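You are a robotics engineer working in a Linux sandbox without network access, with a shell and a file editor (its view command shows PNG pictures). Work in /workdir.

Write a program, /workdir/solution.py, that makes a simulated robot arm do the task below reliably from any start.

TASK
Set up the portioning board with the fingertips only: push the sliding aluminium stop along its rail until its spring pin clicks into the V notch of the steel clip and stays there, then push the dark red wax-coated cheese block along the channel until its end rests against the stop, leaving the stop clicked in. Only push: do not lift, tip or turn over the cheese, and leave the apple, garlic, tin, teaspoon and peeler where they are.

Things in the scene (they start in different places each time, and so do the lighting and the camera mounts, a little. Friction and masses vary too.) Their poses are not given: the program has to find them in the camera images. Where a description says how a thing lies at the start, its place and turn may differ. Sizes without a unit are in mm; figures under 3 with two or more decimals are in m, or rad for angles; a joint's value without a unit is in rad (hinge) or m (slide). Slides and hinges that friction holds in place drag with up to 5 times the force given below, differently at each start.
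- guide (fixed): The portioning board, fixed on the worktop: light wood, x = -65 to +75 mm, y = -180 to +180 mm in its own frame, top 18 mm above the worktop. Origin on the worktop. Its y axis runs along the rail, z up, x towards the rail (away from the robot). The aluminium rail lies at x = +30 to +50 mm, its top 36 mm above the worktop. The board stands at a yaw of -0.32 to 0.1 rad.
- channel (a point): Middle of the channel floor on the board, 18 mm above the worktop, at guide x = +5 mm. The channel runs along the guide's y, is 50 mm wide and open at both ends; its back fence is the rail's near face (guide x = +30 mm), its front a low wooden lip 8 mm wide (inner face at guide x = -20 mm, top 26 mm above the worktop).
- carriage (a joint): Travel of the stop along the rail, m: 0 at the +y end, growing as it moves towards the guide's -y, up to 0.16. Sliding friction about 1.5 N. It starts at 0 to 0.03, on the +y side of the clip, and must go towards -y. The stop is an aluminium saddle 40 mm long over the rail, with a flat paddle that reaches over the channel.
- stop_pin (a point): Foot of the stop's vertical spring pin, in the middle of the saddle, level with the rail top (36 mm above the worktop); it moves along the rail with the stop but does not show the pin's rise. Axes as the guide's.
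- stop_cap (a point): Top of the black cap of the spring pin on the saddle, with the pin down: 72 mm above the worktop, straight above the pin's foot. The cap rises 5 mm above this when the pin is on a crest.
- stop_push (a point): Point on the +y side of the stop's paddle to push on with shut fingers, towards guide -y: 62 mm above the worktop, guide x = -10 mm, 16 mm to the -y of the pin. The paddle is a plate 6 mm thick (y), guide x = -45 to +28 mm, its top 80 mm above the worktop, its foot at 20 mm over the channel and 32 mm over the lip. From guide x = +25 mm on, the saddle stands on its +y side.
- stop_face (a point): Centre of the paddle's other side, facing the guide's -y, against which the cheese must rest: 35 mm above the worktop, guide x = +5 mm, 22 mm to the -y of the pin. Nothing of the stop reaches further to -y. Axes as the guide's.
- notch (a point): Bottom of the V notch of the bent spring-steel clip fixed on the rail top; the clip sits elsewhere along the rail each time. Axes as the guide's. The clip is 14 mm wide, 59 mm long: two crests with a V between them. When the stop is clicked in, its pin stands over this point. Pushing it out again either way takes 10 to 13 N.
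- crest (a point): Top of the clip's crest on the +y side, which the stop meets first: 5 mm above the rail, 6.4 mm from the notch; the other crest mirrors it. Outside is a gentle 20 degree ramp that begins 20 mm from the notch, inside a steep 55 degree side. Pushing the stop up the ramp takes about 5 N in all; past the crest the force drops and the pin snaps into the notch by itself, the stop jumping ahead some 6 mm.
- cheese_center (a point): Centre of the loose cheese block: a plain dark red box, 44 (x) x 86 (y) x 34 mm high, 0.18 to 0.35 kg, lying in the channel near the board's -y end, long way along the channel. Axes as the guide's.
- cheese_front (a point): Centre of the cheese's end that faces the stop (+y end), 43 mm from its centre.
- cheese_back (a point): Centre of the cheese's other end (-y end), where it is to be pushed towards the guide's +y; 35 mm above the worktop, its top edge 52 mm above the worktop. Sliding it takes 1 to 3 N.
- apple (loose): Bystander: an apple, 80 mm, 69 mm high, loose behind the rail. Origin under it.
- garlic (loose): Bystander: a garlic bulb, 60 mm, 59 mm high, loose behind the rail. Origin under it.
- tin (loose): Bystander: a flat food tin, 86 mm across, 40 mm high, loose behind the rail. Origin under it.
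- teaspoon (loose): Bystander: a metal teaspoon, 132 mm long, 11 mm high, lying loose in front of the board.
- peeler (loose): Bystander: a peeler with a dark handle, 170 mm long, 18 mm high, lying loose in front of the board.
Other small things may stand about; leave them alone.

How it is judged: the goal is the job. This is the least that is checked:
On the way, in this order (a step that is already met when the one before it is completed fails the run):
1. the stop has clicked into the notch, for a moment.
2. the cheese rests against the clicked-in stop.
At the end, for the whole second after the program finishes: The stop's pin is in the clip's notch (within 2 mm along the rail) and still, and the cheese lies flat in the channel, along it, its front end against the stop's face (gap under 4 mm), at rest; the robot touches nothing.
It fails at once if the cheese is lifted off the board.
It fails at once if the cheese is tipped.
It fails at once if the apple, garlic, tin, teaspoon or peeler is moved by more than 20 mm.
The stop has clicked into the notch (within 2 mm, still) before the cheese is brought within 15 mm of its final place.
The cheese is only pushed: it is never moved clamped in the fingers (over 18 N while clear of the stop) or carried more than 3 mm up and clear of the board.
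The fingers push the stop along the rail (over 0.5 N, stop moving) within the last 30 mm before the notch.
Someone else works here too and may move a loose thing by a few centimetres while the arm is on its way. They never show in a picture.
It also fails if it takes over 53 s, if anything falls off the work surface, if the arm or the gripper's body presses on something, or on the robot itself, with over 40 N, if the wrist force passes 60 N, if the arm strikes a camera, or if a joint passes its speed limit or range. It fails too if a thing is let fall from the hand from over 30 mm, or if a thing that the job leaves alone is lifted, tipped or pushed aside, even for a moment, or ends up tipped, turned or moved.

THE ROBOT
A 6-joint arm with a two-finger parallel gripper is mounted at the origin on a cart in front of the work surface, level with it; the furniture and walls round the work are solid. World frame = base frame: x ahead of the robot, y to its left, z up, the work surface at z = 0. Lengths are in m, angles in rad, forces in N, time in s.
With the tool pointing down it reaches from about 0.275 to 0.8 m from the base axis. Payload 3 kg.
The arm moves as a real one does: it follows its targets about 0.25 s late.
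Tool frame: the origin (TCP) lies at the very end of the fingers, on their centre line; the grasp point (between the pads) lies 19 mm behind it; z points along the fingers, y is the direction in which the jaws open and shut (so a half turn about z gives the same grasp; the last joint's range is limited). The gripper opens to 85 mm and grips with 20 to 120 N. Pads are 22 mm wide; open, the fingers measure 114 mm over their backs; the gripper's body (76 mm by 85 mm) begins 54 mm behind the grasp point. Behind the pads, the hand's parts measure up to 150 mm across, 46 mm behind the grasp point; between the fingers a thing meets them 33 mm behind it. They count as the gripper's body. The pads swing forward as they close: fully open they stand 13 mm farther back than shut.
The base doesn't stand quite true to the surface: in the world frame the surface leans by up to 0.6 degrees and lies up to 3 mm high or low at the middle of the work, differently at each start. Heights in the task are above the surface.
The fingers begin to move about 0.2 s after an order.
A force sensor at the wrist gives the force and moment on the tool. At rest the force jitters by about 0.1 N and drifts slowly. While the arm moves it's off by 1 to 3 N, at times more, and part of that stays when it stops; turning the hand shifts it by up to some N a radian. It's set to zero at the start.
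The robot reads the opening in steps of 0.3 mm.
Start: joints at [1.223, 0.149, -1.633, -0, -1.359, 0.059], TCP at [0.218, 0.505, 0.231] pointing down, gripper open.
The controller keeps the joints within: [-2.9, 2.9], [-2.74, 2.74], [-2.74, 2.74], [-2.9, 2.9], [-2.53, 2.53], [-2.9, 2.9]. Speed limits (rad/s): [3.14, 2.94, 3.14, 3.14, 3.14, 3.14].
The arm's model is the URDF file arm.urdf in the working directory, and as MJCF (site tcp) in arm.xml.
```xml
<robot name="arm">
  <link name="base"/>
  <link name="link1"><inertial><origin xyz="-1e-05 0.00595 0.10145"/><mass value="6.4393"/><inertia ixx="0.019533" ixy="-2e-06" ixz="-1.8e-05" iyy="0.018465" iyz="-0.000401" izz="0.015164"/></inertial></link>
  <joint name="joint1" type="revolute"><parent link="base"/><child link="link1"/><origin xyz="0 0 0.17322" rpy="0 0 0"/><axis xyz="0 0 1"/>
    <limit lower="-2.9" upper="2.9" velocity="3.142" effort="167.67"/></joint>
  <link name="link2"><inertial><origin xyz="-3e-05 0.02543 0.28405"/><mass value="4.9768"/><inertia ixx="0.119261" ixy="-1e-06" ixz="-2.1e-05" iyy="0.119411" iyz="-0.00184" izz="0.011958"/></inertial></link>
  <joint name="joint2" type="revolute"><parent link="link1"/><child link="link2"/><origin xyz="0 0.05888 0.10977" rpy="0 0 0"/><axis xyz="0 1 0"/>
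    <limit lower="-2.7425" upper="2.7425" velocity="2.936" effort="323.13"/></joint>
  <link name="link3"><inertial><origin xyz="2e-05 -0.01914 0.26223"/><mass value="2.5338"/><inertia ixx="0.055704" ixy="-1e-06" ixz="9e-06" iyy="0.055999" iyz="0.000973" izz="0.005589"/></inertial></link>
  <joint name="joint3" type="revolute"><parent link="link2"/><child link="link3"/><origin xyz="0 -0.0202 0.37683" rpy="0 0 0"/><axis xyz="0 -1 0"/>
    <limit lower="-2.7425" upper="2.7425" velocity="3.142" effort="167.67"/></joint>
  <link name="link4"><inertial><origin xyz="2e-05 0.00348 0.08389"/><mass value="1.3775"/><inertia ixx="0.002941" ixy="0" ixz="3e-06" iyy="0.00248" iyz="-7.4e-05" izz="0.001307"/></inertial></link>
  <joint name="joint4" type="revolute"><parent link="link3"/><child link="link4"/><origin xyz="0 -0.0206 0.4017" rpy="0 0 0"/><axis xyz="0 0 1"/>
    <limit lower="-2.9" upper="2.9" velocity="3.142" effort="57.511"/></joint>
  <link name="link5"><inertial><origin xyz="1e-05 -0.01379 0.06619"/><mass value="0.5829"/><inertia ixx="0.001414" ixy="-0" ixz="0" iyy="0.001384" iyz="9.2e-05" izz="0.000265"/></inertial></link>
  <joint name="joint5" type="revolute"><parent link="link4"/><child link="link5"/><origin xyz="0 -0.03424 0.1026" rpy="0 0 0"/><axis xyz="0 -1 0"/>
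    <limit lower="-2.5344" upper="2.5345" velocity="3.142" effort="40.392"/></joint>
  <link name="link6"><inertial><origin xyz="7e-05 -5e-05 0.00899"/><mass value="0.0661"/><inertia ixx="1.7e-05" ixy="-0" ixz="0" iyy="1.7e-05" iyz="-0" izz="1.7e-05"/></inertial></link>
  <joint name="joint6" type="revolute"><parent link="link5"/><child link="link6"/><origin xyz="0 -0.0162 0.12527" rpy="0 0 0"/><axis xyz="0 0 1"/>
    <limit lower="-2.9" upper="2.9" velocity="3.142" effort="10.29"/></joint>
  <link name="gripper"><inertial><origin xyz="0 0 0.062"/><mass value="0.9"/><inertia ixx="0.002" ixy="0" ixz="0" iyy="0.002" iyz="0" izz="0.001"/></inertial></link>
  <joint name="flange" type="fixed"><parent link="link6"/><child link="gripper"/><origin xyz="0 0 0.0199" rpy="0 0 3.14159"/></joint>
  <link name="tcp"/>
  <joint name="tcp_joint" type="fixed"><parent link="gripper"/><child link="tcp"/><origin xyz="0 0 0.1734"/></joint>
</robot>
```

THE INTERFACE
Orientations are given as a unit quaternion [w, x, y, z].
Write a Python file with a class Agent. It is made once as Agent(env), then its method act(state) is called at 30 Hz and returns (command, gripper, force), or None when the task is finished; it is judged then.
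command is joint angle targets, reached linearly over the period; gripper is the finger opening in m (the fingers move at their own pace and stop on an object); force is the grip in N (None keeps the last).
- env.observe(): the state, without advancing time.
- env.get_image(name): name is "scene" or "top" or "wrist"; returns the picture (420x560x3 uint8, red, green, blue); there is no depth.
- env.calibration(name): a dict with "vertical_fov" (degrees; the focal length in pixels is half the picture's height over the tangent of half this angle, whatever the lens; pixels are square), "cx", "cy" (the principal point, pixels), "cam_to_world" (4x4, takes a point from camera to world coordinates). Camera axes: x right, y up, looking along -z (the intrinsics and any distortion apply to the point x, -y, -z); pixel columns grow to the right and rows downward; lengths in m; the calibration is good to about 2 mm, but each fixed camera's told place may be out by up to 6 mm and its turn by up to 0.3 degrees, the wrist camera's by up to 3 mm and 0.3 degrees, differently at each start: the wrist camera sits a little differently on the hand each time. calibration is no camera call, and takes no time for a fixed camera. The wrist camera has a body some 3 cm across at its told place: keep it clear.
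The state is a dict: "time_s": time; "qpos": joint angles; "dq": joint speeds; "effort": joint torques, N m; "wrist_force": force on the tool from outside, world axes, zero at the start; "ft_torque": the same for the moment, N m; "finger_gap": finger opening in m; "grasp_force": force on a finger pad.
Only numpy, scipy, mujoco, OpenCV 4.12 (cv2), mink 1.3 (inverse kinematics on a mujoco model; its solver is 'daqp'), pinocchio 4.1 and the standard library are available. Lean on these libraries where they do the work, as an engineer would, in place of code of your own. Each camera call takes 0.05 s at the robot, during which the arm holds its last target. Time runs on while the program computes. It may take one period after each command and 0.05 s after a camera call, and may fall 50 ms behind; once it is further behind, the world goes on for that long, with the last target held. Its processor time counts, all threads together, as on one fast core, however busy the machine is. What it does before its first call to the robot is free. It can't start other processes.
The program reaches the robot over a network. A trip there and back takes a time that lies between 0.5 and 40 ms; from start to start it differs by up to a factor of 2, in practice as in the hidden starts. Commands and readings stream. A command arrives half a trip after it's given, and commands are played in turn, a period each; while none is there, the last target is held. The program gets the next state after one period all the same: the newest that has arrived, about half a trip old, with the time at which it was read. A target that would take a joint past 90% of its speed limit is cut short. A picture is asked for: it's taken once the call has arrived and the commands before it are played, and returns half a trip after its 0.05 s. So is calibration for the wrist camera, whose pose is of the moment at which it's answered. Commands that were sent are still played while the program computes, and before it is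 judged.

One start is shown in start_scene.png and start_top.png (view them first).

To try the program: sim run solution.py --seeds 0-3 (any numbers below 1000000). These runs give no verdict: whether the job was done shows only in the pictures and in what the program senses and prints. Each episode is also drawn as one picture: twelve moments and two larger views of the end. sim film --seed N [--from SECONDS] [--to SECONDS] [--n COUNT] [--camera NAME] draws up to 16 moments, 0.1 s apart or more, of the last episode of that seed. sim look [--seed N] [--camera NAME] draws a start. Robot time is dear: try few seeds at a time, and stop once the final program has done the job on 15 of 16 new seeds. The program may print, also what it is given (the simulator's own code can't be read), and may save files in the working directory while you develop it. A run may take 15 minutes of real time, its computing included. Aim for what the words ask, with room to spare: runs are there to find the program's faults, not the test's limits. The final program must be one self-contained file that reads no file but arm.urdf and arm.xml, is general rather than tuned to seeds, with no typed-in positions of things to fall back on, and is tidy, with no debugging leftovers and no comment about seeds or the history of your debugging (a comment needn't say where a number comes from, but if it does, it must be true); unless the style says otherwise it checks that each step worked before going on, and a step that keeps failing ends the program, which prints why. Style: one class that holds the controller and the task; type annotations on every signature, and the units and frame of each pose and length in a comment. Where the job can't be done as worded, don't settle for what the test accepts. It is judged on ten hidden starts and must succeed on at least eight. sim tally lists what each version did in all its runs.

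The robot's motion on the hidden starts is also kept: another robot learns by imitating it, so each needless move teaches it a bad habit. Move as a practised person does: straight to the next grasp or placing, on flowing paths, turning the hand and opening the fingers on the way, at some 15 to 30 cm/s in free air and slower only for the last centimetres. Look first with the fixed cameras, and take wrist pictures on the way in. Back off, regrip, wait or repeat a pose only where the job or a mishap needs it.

View /workdir/start_scene.png

View /workdir/start_top.png

```bash
cd /workdir; ls -la; cat arm.xml; sim --help; nproc
```

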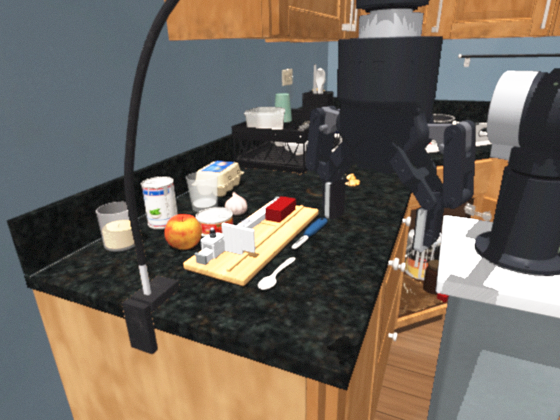

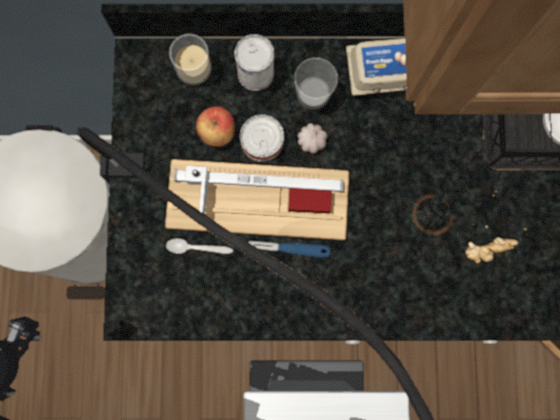

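```text
total 760
drwxr-xr-x  3 agent agent   4096 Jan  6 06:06 .
drwxr-xr-x 23 root  root    4096 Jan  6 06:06 ..
-rw-r--r--  1 agent agent   3056 Jan  1  1970 arm.urdf
-rw-r--r--  1 agent agent   2088 Jan  1  1970 arm.xml
drwxr-xr-x  2 agent agent   4096 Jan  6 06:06 pics
-rw-r--r--  1 agent agent 373239 Jan  1  1970 start_scene.png
-rw-r--r--  1 agent agent 378851 Jan  1  1970 start_top.png
<mujoco model="arm">
  <compiler angle="radian" eulerseq="XYZ"/>
  <worldbody>
    <body name="link1" pos="0 0 0.17322" euler="0 0 0">
      <joint name="joint1" axis="0 0 1" range="-2.9 2.9" armature="4.55"/>
      <inertial pos="-1e-05 0.00595 0.10145" mass="6.4393" fullinertia="0.019533 0.018465 0.015164 -2e-06 -1.8e-05 -0.000401"/>
      <body name="link2" pos="0 0.05888 0.10977" euler="0 0 0">
        <joint name="joint2" axis="0 1 0" range="-2.7425 2.7425" armature="12"/>
        <inertial pos="-3e-05 0.02543 0.28405" mass="4.9768" fullinertia="0.119261 0.119411 0.011958 -1e-06 -2.1e-05 -0.00184"/>
        <body name="link3" pos="0 -0.0202 0.37683" euler="0 0 0">
          <joint name="joint3" axis="0 -1 0" range="-2.7425 2.7425" armature="4.21"/>
          <inertial pos="2e-05 -0.01914 0.26223" mass="2.5338" fullinertia="0.055704 0.055999 0.005589 -1e-06 9e-06 0.000973"/>
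          <body name="link4" pos="0 -0.0206 0.4017" euler="0 0 0">
            <joint name="joint4" axis="0 0 1" range="-2.9 2.9" armature="0.82"/>
            <inertial pos="2e-05 0.00348 0.08389" mass="1.3775" fullinertia="0.002941 0.00248 0.001307 0 3e-06 -7.4e-05"/>
            <body name="link5" pos="0 -0.03424 0.1026" euler="0 0 0">
              <joint name="joint5" axis="0 -1 0" range="-2.5344 2.5345" armature="0.581"/>
              <inertial pos="1e-05 -0.01379 0.06619" mass="0.5829" fullinertia="0.001414 0.001384 0.000265 -0 0 9.2e-05"/>
              <body name="link6" pos="0 -0.0162 0.12527" euler="0 0 0">
                <joint name="joint6" axis="0 0 1" range="-2.9 2.9" armature="0.038"/>
                <inertial pos="7e-05 -5e-05 0.00899" mass="0.0661" fullinertia="1.7e-05 1.7e-05 1.7e-05 -0 0 -0"/>
                <body name="gripper" pos="0 0 0.0199" euler="0 0 3.14159">
                  <inertial pos="0 0 0.062" mass="0.9" diaginertia="0.002 0.002 0.001"/>
                  <site name="tcp" pos="0 0 0.1734"/>
                </body>
              </body>
            </body>
          </body>
        </body>
      </body>
    </body>
  </worldbody>
</mujoco>usage: sim [-h] {run,look,film,tally} ...

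positional arguments:
  {run,look,film,tally}

options:
  -h, --help            show this help message and exit
4
```

```bash
cd /workdir; for c in run look film tally; do sim $c --help; done; ls pics; python -c "import matplotlib, PIL"; python --version
```

```text
usage: sim run [-h] [--seeds SEEDS] [--film] program

positional arguments:
  program

options:
  -h, --help     show this help message and exit
  --seeds SEEDS
  --film
usage: sim look [-h] [--seed SEED] [--camera CAMERA]

options:
  -h, --help       show this help message and exit
  --seed SEED
  --camera CAMERA
usage: sim film [-h] [--seed SEED] [--from START] [--to STOP] [--n N]
                [--camera CAMERA]

options:
  -h, --help       show this help message and exit
  --seed SEED
  --from START
  --to STOP
  --n N
  --camera CAMERA
usage: sim tally [-h] [program]

positional arguments:
  program

options:
  -h, --help  show this help message and exit
Python 3.13.15
Traceback (most recent call last):
  File "<string>", line 1, in <module>
    import matplotlib, PIL
ModuleNotFoundError: No module named 'matplotlib'
```

```bash
cd /workdir; mkdir -p data; cat > cap.py <<'E'
import numpy as np, cv2, pickle, time, os
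class Agent:
    def __init__(s, env):
        s.env=env
    def act(s, st):
        d={n:(s.env.get_image(n), s.env.calibration(n)) for n in ("top","scene","wrist")}
        d['st']=st
        k=len([f for f in os.listdir('/workdir/data') if f.startswith('cap')])
        fn=f'/workdir/data/cap_{time.time():.4f}.pkl'
        pickle.dump(d,open(fn,'wb'))
        print(fn, st)
        for n in ("top","scene","wrist"): print(n,d[n][1])
        return None
E
time sim run cap.py --seeds 0-7 | head -120; ls data pics
```

```text
seed 0: ran (1.48 s)
  peaks (forces smoothed over 0.04 s; joint_speed as a share of its limit): {'wrist_N': 0.02, 'joint_speed': 0.0}
  printed:
    /workdir/data/cap_1799215672.4900.pkl {'time_s': 0.0, 'qpos': array([ 1.22289883e+00,  1.49607728e-01, -1.63353942e+00,  8.10425350e-05,
           -1.35949843e+00,  5.88947702e-02]), 'dq': array([ 7.28976278e-04, -5.17550626e-04, -1.63821572e-03, -5.32228234e-04,
           -1.53086758e-03,  9.20789963e-05]), 'effort': array([ 9.53325263e-04, -2.53317559e+01,  2.01343906e+01, -7.38255228e-01,
           -1.79572109e-02,  1.60235568e-02]), 'wrist_force': array([0., 0., 0.]), 'ft_torque': array([-3.09937747e-05, -4.36092312e-04,  2.63796775e-04]), 'grasp_force': 0.0, 'finger_gap': 0.08544600000000001}
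    top {'vertical_fov': 34.14977344457935, 'cx': 270.641547317132, 'cy': 213.5307273579539, 'cam_to_world': array([[ 0.00261278,  0.98696586, -0.16090856,  0.30632395],
           [-0.99999098,  0.00203998, -0.00372488,  0.10989982],
           [-0.00334808,  0.16091684,  0.98696229,  1.37273648],
           [ 0.        ,  0.        ,  0.        ,  1.        ]])}
    scene {'vertical_fov': 57.77032130424367, 'cx': 279.4660637336461, 'cy': 205.57431094862605, 'cam_to_world': array([[-0.9135818 ,  0.13514465, -0.38354168,  0.16370651],
           [-0.40587687, -0.36135092,  0.83945785,  0.78779078],
           [-0.0251449 ,  0.92258411,  0.38497571,  0.39427494],
           [ 0.        ,  0.        ,  0.        ,  1.        ]])}
    wrist {'vertical_fov': 49.60736861779743, 'cx': 279.690870732557, 'cy': 205.75790640368484, 'cam_to_world': array([[ 9.18264249e-01,  3.74370964e-01,  1.28985076e-01,
             2.43346921e-01],
           [-3.95968025e-01,  8.68428887e-01,  2.98396701e-01,
             5.84284973e-01],
           [-3.03305603e-04, -3.25080988e-01,  9.45686131e-01,
             3.73590280e-01],
           [ 0.00000000e+00,  0.00000000e+00,  0.00000000e+00,
             1.00000000e+00]])}
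seed 1: ran (1.47 s)
  peaks (forces smoothed over 0.04 s; joint_speed as a share of its limit): {'wrist_N': 0.03, 'joint_speed': 0.0}
  printed:
    /workdir/data/cap_1799215671.9547.pkl {'time_s': 0.0, 'qpos': array([ 1.22290903e+00,  1.49605291e-01, -1.63354468e+00,  8.02360963e-05,
           -1.35950083e+00,  5.89012156e-02]), 'dq': array([ 9.52434697e-05,  4.29998541e-04, -1.40760997e-03, -2.50407498e-06,
            2.32861466e-03,  1.18389000e-03]), 'effort': array([ -0.1779679 , -25.15296914,  25.41753891,  -0.74575512,
             0.04509574,   0.03729324]), 'wrist_force': array([0., 0., 0.]), 'ft_torque': array([0.00505456, 0.00336951, 0.00190461]), 'grasp_force': 0.0, 'finger_gap': 0.08544600000000001}
    top {'vertical_fov': 34.14977344457935, 'cx': 270.641547317132, 'cy': 213.5307273579539, 'cam_to_world': array([[-0.01910485,  0.99151679, -0.12856695,  0.31717478],
           [-0.9998061 , -0.01833226,  0.00719002,  0.10759771],
           [ 0.0047721 ,  0.12867938,  0.99167477,  1.36695119],
           [ 0.        ,  0.        ,  0.        ,  1.        ]])}
    scene {'vertical_fov': 57.77032130424367, 'cx': 279.4660637336461, 'cy': 205.57431094862605, 'cam_to_world': array([[-0.89388738,  0.17881213, -0.41108585,  0.18305064],
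           [-0.44827866, -0.3495736 ,  0.82270562,  0.80857355],
           [ 0.00340498,  0.91968719,  0.39263709,  0.39254876],
           [ 0.        ,  0.        ,  0.        ,  1.        ]])}
    wrist {'vertical_fov': 49.60736861779743, 'cx': 279.690870732557, 'cy': 205.75790640368484, 'cam_to_world': array([[ 9.18267279e-01,  3.74363766e-01,  1.28984398e-01,
             2.43342330e-01],
           [-3.95960997e-01,  8.68431806e-01,  2.98397531e-01,
             5.84285356e-01],
           [-3.04930156e-04, -3.25081480e-01,  9.45685962e-01,
             3.73594185e-01],
           [ 0.00000000e+00,  0.00000000e+00,  0.00000000e+00,
             1.00000000e+00]])}
seed 2: ran (1.47 s)
  peaks (forces smoothed over 0.04 s; joint_speed as a share of its limit): {'wrist_N': 0.02, 'joint_speed': 0.0}
  printed:
    /workdir/data/cap_1799215672.4620.pkl {'time_s': 0.0, 'qpos': array([ 1.22290319e+00,  1.49611198e-01, -1.63354095e+00,  8.06810848e-05,
           -1.35949965e+00,  5.89033244e-02]), 'dq': array([-3.19340627e-04, -5.86383189e-04,  7.65499097e-04,  1.98889687e-04,
           -6.13297622e-05, -8.50942256e-04]), 'effort': array([ 4.02621846e-02, -2.54725845e+01,  2.01198337e+01, -7.35996460e-01,
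           -1.86286605e-02, -2.88921694e-02]), 'wrist_force': array([0., 0., 0.]), 'ft_torque': array([-7.75931980e-05,  7.34316829e-04,  5.53743512e-04]), 'grasp_force': 0.0, 'finger_gap': 0.08544600000000001}
    top {'vertical_fov': 34.14977344457935, 'cx': 270.641547317132, 'cy': 213.5307273579539, 'cam_to_world': array([[-0.0291005 ,  0.98691482, -0.15859475,  0.289682  ],
           [-0.99947305, -0.03101139, -0.00958694,  0.0896543 ],
           [-0.01437974,  0.15823219,  0.98729722,  1.39332149],
           [ 0.        ,  0.        ,  0.        ,  1.        ]])}
    scene {'vertical_fov': 57.77032130424367, 'cx': 279.4660637336461, 'cy': 205.57431094862605, 'cam_to_world': array([[-0.90025697,  0.17216878, -0.39986911,  0.15827352],
           [-0.4353555 , -0.35966128,  0.8252935 ,  0.78691403],
           [-0.00172766,  0.91706144,  0.3987422 ,  0.39986372],
           [ 0.        ,  0.        ,  0.        ,  1.        ]])}
    wrist {'vertical_fov': 49.60736861779743, 'cx': 279.690870732557, 'cy': 205.75790640368484, 'cam_to_world': array([[ 9.18263660e-01,  3.74372325e-01,  1.28985319e-01,
             2.43350635e-01],
           [-3.95969391e-01,  8.68428285e-01,  2.98396640e-01,
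             5.84281238e-01],
           [-3.03055966e-04, -3.25081029e-01,  9.45686118e-01,
             3.73596275e-01],
           [ 0.00000000e+00,  0.00000000e+00,  0.00000000e+00,
             1.00000000e+00]])}
seed 3: ran (1.47 s)
  peaks (forces smoothed over 0.04 s; joint_speed as a share of its limit): {'wrist_N': 0.03, 'joint_speed': 0.0}
  printed:
    /workdir/data/cap_1799215672.3636.pkl {'time_s': 0.0, 'qpos': array([ 1.22289154e+00,  1.49610129e-01, -1.63354355e+00,  7.80378083e-05,
           -1.35949419e+00,  5.88999203e-02]), 'dq': array([-0.00042339,  0.00073249, -0.00037857,  0.00049358,  0.00104967,
           -0.00060187]), 'effort': array([ 2.32918535e-01, -2.55028509e+01,  2.53062258e+01, -6.71566846e-01,
            2.52645596e-03, -5.75950731e-03]), 'wrist_force': array([0., 0., 0.]), 'ft_torque': array([-0.00397917,  0.00062325,  0.00303342]), 'grasp_force': 0.0, 'finger_gap': 0.08544600000000001}
    top {'vertical_fov': 34.14977344457935, 'cx': 270.641547317132, 'cy': 213.5307273579539, 'cam_to_world': array([[-0.01232884,  0.98802326, -0.15381171,  0.29361552],
           [-0.99989593, -0.01333435, -0.00550728,  0.09490553],
           [-0.0074923 ,  0.1537278 ,  0.98808483,  1.38482785],
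           [ 0.        ,  0.        ,  0.        ,  1.        ]])}
    scene {'vertical_fov': 57.77032130424367, 'cx': 279.4660637336461, 'cy': 205.57431094862605, 'cam_to_world': array([[-0.89602585,  0.17880174, -0.40640819,  0.16457755],
           [-0.44387322, -0.33869452,  0.82961593,  0.80020517],
           [ 0.01068855,  0.92375103,  0.38284434,  0.39683331],
           [ 0.        ,  0.        ,  0.        ,  1.        ]])}
    wrist {'vertical_fov': 49.60736861779743, 'cx': 279.690870732557, 'cy': 205.75790640368484, 'cam_to_world': array([[ 9.18260220e-01,  3.74380521e-01,  1.28986023e-01,
             2.43354318e-01],
           [-3.95977371e-01,  8.68424757e-01,  2.98396320e-01,
             5.84280820e-01],
           [-3.00886041e-04, -3.25081016e-01,  9.45686122e-01,
             3.73591658e-01],
           [ 0.00000000e+00,  0.00000000e+00,  0.00000000e+00,
             1.00000000e+00]])}
seed 4: ran (1.47 s)
  peaks (forces smoothed over 0.04 s; joint_speed as a share of its limit): {'wrist_N': 0.02, 'joint_speed': 0.0}
  printed:
    /workdir/data/cap_1799215684.6819.pkl {'time_s': 0.0, 'qpos': array([ 1.22290691e+00,  1.49605264e-01, -1.63354375e+00,  8.36259301e-05,
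           -1.35950050e+00,  5.88998344e-02]), 'dq': array([-4.29717054e-05,  4.44384641e-04, -2.58603042e-05, -5.75267194e-04,
           -5.51859704e-04,  4.30760572e-04]), 'effort': array([-1.20664738e-01, -3.44840883e+01,  2.53897153e+01, -7.30755410e-01,
           -3.05490797e-02, -2.19311138e-02]), 'wrist_force': array([0., 0., 0.]), 'ft_torque': array([ 0.00070587, -0.00132022,  0.00617798]), 'grasp_force': 0.0, 'finger_gap': 0.08544600000000001}
    top {'vertical_fov': 34.14977344457935, 'cx': 270.641547317132, 'cy': 213.5307273579539, 'cam_to_world': array([[-0.03258398,  0.98704993, -0.15706917,  0.31606363],
           [-0.99945252, -0.0312762 ,  0.01079124,  0.10746228],
           [ 0.00573896,  0.1573348 ,  0.98752865,  1.36618229],
           [ 0.        ,  0.        ,  0.        ,  1.        ]])}
    scene {'vertical_fov': 57.77032130424367, 'cx': 279.4660637336461, 'cy': 205.57431094862605, 'cam_to_world': array([[-0.90051144,  0.18686554, -0.39263267,  0.17745644],
           [-0.43461427, -0.35820182,  0.82631827,  0.8128927 ],
           [ 0.01376867,  0.91475282,  0.40377927,  0.41569759],
           [ 0.        ,  0.        ,  0.        ,  1.        ]])}
    wrist {'vertical_fov': 49.60736861779743, 'cx': 279.690870732557, 'cy': 205.75790640368484, 'cam_to_world': array([[ 9.18266022e-01,  3.74366737e-01,  1.28984725e-01,
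             2.43344074e-01],
           [-3.95963913e-01,  8.68430584e-01,  2.98397219e-01,
             5.84285768e-01],
           [-3.04286254e-04, -3.25081324e-01,  9.45686016e-01,
             3.73594285e-01],
           [ 0.00000000e+00,  0.00000000e+00,  0.00000000e+00,
             1.00000000e+00]])}
seed 5: ran (1.48 s)
  peaks (forces smoothed over 0.04 s; joint_speed as a share of its limit): {'wrist_N': 0.02, 'joint_speed': 0.0}
  printed:
    /workdir/data/cap_1799215685.2967.pkl {'time_s': 0.0, 'qpos': array([ 1.22290349e+00,  1.49609096e-01, -1.63354198e+00,  7.71279257e-05,
           -1.35949572e+00,  5.88966564e-02]), 'dq': array([ 0.00036868,  0.00123829, -0.00105523, -0.00085966,  0.00141852,
data:
cap_1799215671.9547.pkl
cap_1799215672.3636.pkl
cap_1799215672.4620.pkl
cap_1799215672.4900.pkl
cap_1799215684.6819.pkl
cap_1799215685.2967.pkl
cap_1799215685.3975.pkl
cap_1799215685.6577.pkl

pics:

real	0m29.793s
user	0m0.044s
sys	0m0.021s
```

```bash
cd /workdir; cat > v.py <<'E'
import pickle,glob,cv2,numpy as np
fs=sorted(glob.glob('data/cap*'))
D=[pickle.load(open(f,'rb')) for f in fs]
def grid(ims,c): return np.vstack([np.hstack(ims[i:i+c]) for i in range(0,len(ims),c)])
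cv2.imwrite('t.png',grid([cv2.resize(d['top'][0][90:320,110:430,::-1],None,fx=2.2,fy=2.2,interpolation=cv2.INTER_CUBIC) for d in D],2))
cv2.imwrite('s.png',grid([cv2.resize(d['scene'][0][150:330,120:400,::-1],None,fx=2.5,fy=2.5,interpolation=cv2.INTER_CUBIC) for d in D],2))
cv2.imwrite('w.png',D[0]['wrist'][0][:,:,::-1])
E
python v.py
```

View /workdir/t.png

View /workdir/s.png

View /workdir/w.png

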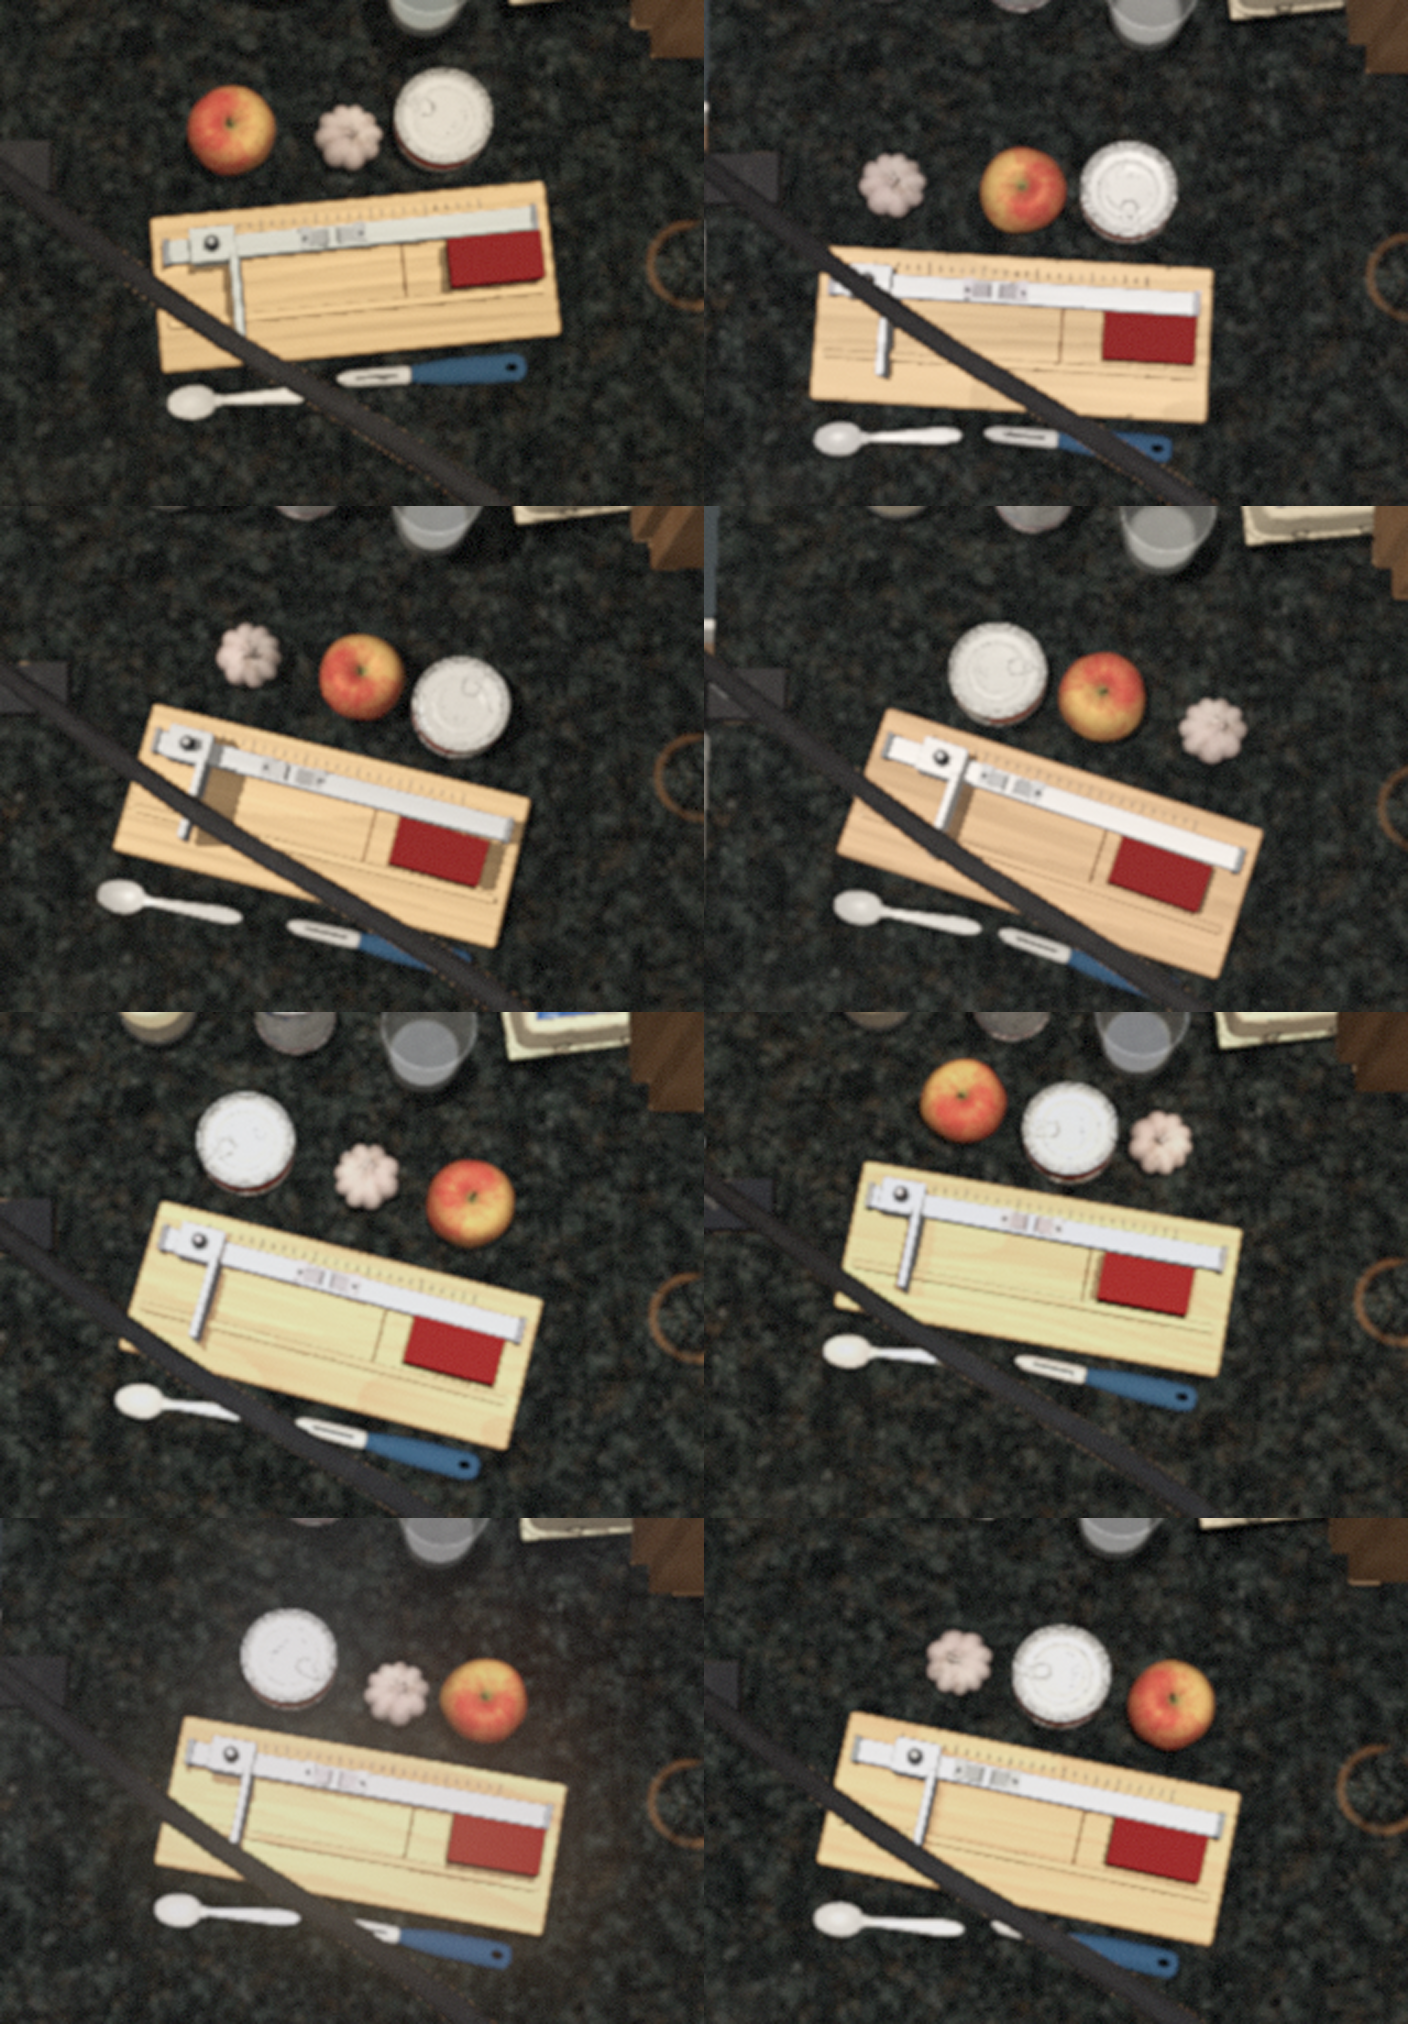

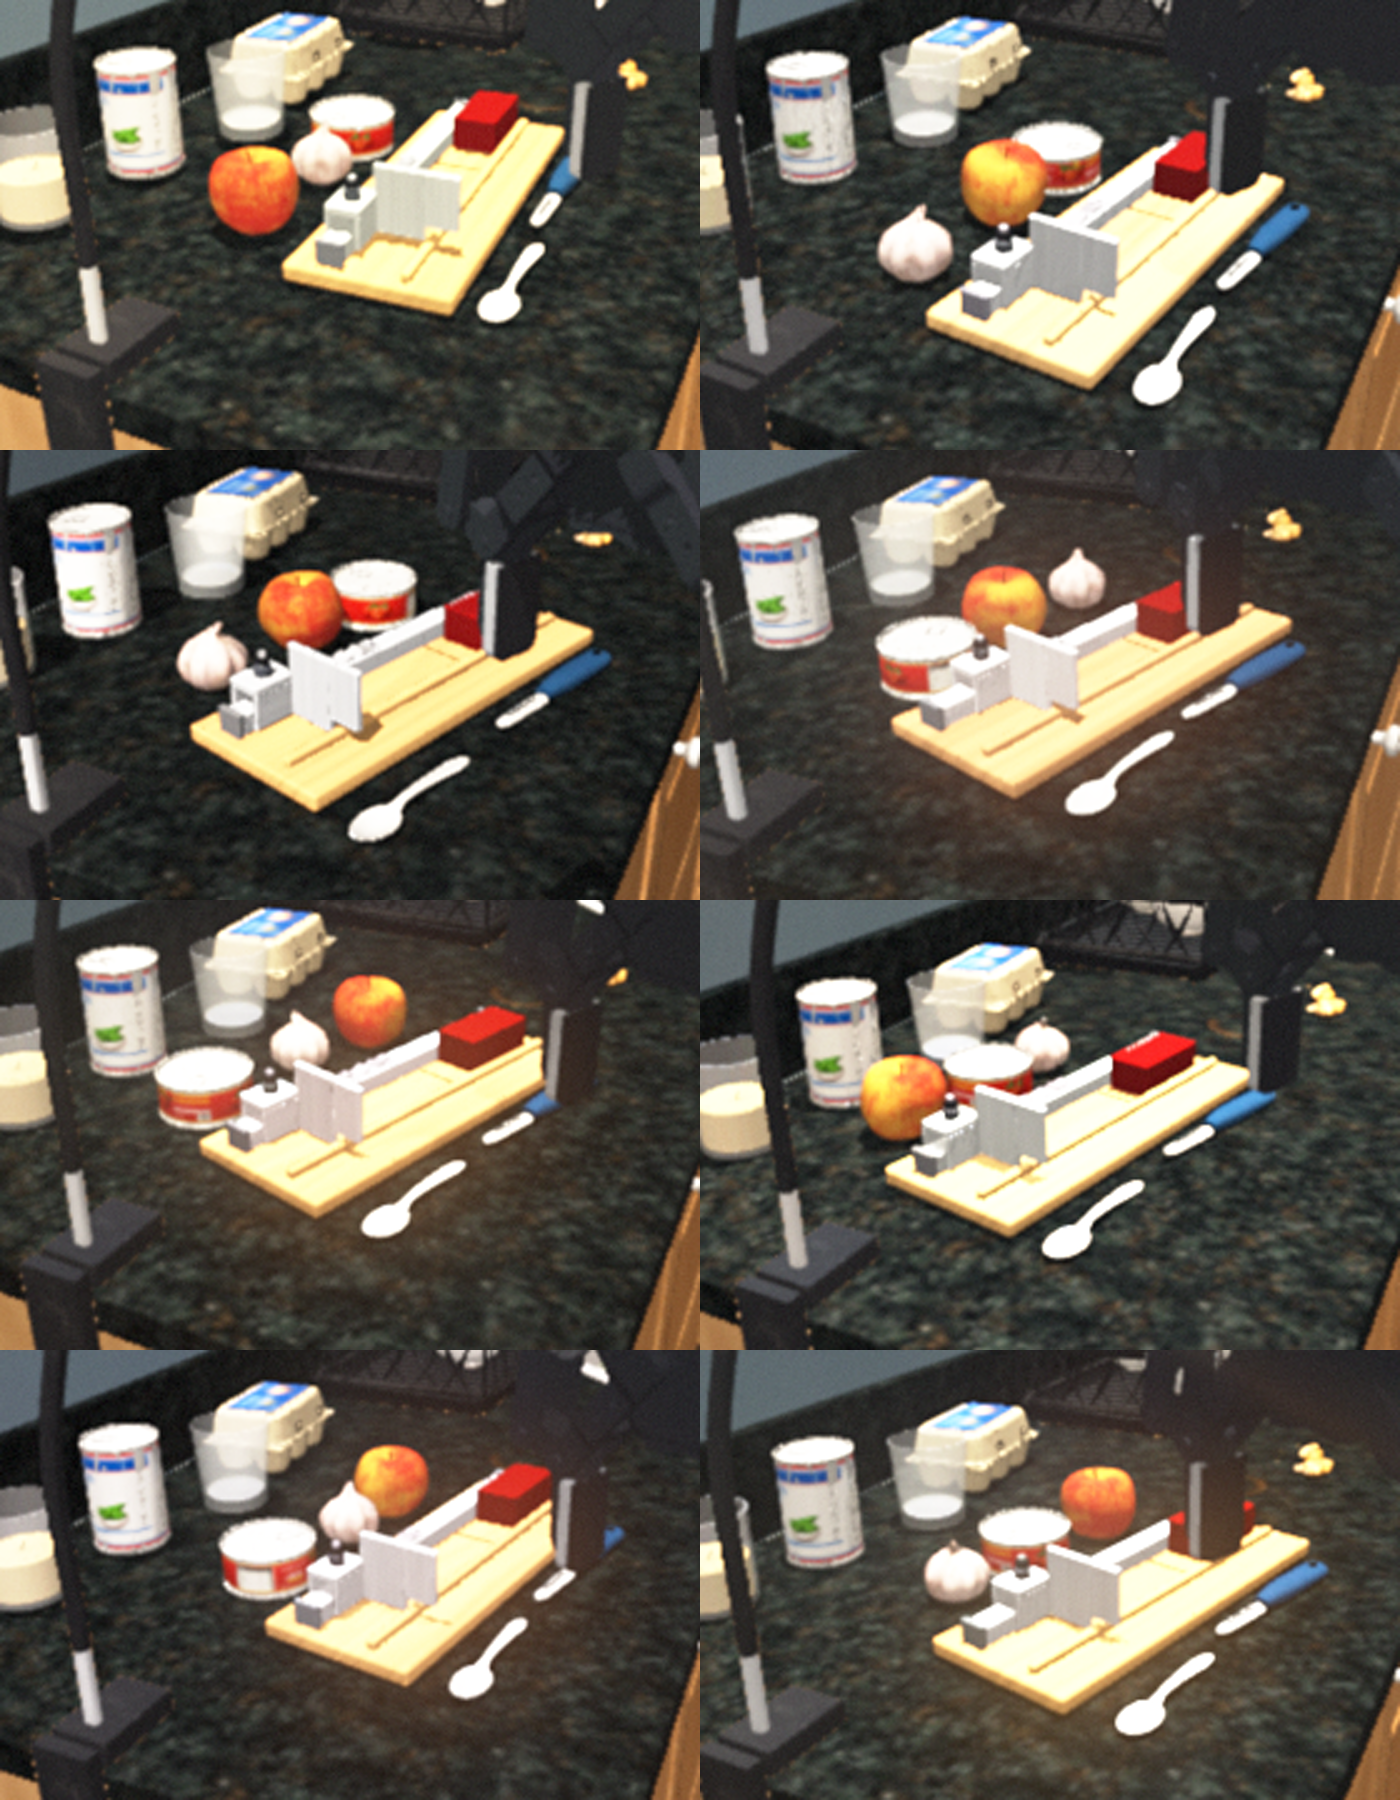

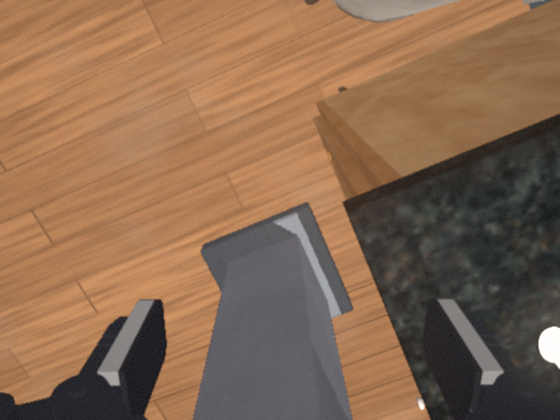

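```bash
cd /workdir; cat > g.py <<'E'
import pickle,glob,cv2,numpy as np, mujoco
fs=sorted(glob.glob('data/cap*'))
D=[pickle.load(open(f,'rb')) for f in fs]
def K(c): f=210/np.tan(np.radians(c['vertical_fov'])/2); return f
def ray(c,u,v):
    f=K(c);T=c['cam_to_world'];return T[:3,3],T[:3,:3]@np.array([(u-c['cx'])/f,-(v-c['cy'])/f,-1])
def onz(c,u,v,z):
    o,d=ray(c,u,v);return o+d*(z-o[2])/d[2]
def proj(c,p):
    T=c['cam_to_world'];q=(p-T[:3,3])@T[:3,:3];f=K(c);return np.array([c['cx']+f*q[0]/-q[2],c['cy']-f*q[1]/-q[2]])
if __name__=='__main__':
  d=D[3]
  cv2.imwrite('a.png',cv2.resize(np.hstack([d['top'][0],d['scene'][0]])[:,:,::-1],None,fx=1.5,fy=1.5))
  ct,cs=d['top'][1],d['scene'][1]
  print(onz(cs,143,293,0.02), onz(ct,125,165,0.02))
  for d in D:
    im,c=d['top'];h=cv2.cvtColor(im,cv2.COLOR_RGB2HSV)
    m=((h[...,0]>8)&(h[...,0]<35)&(h[...,1]>40)&(h[...,2]>150)).astype(np.uint8)
    m=cv2.morphologyEx(m,cv2.MORPH_CLOSE,np.ones((5,5)))
    n,l,s,ce=cv2.connectedComponentsWithStats(m);i=1+np.argmax(s[1:,4])
    P=np.array([onz(c,u,v,.018)[:2] for v,u in np.argwhere(l==i)],np.float32)
    print(cv2.minAreaRect(P))
  m=mujoco.MjModel.from_xml_path('arm.xml');dd=mujoco.MjData(m);dd.qpos[:]=D[0]['st']['qpos'];mujoco.mj_forward(m,dd)
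  T=np.eye(4);T[:3,:3]=dd.site_xmat[0].reshape(3,3);T[:3,3]=dd.site_xpos[0];np.set_printoptions(precision=4,suppress=True);print(T,np.linalg.inv(T)@D[0]['wrist'][1]['cam_to_world'],dd.xpos)
E
python g.py
```

View /workdir/a.png

```text
[0.59666657 0.39881101 0.02      ] [0.62605833 0.41087566 0.02      ]
((0.48932933807373047, 0.09751543402671814), (0.14102661609649658, 0.36002179980278015), 4.4459614753723145)
((0.45069050788879395, 0.1406167596578598), (0.3513493835926056, 0.14157980680465698), 85.76087188720703)
((0.43819934129714966, 0.10594415664672852), (0.28934016823768616, 0.09768175333738327), 73.80158996582031)
((0.4703001379966736, 0.12244531512260437), (0.36236757040023804, 0.14083585143089294), 71.42787170410156)
((0.49561959505081177, 0.11453484743833542), (0.36014363169670105, 0.14115481078624725), 73.33988189697266)
((0.5337156057357788, 0.11704132705926895), (0.3596334755420685, 0.140814870595932), 78.26416778564453)
((0.47302472591400146, 0.08620314300060272), (0.3621255159378052, 0.1420050859451294), 80.85084533691406)
((0.4701904058456421, 0.105216845870018), (0.36165159940719604, 0.14148566126823425), 77.04588317871094)
[[ 0.3957  0.9184 -0.0004  0.2175]
 [ 0.9184 -0.3957 -0.001   0.5049]
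 [-0.0011 -0.     -1.      0.2308]
 [ 0.      0.      0.      1.    ]] [[-0.0003  0.946   0.3241  0.083 ]
 [ 1.      0.0002  0.0004 -0.0077]
 [ 0.0003  0.3241 -0.946  -0.1429]
 [ 0.      0.      0.      1.    ]] [[ 0.      0.      0.    ]
 [ 0.      0.      0.1732]
 [-0.0554  0.0201  0.283 ]
 [-0.0172  0.066   0.6556]
 [ 0.136   0.4281  0.5709]
 [ 0.2024  0.5107  0.5493]
 [ 0.2176  0.5051  0.4241]
 [ 0.2176  0.5051  0.4042]]
```

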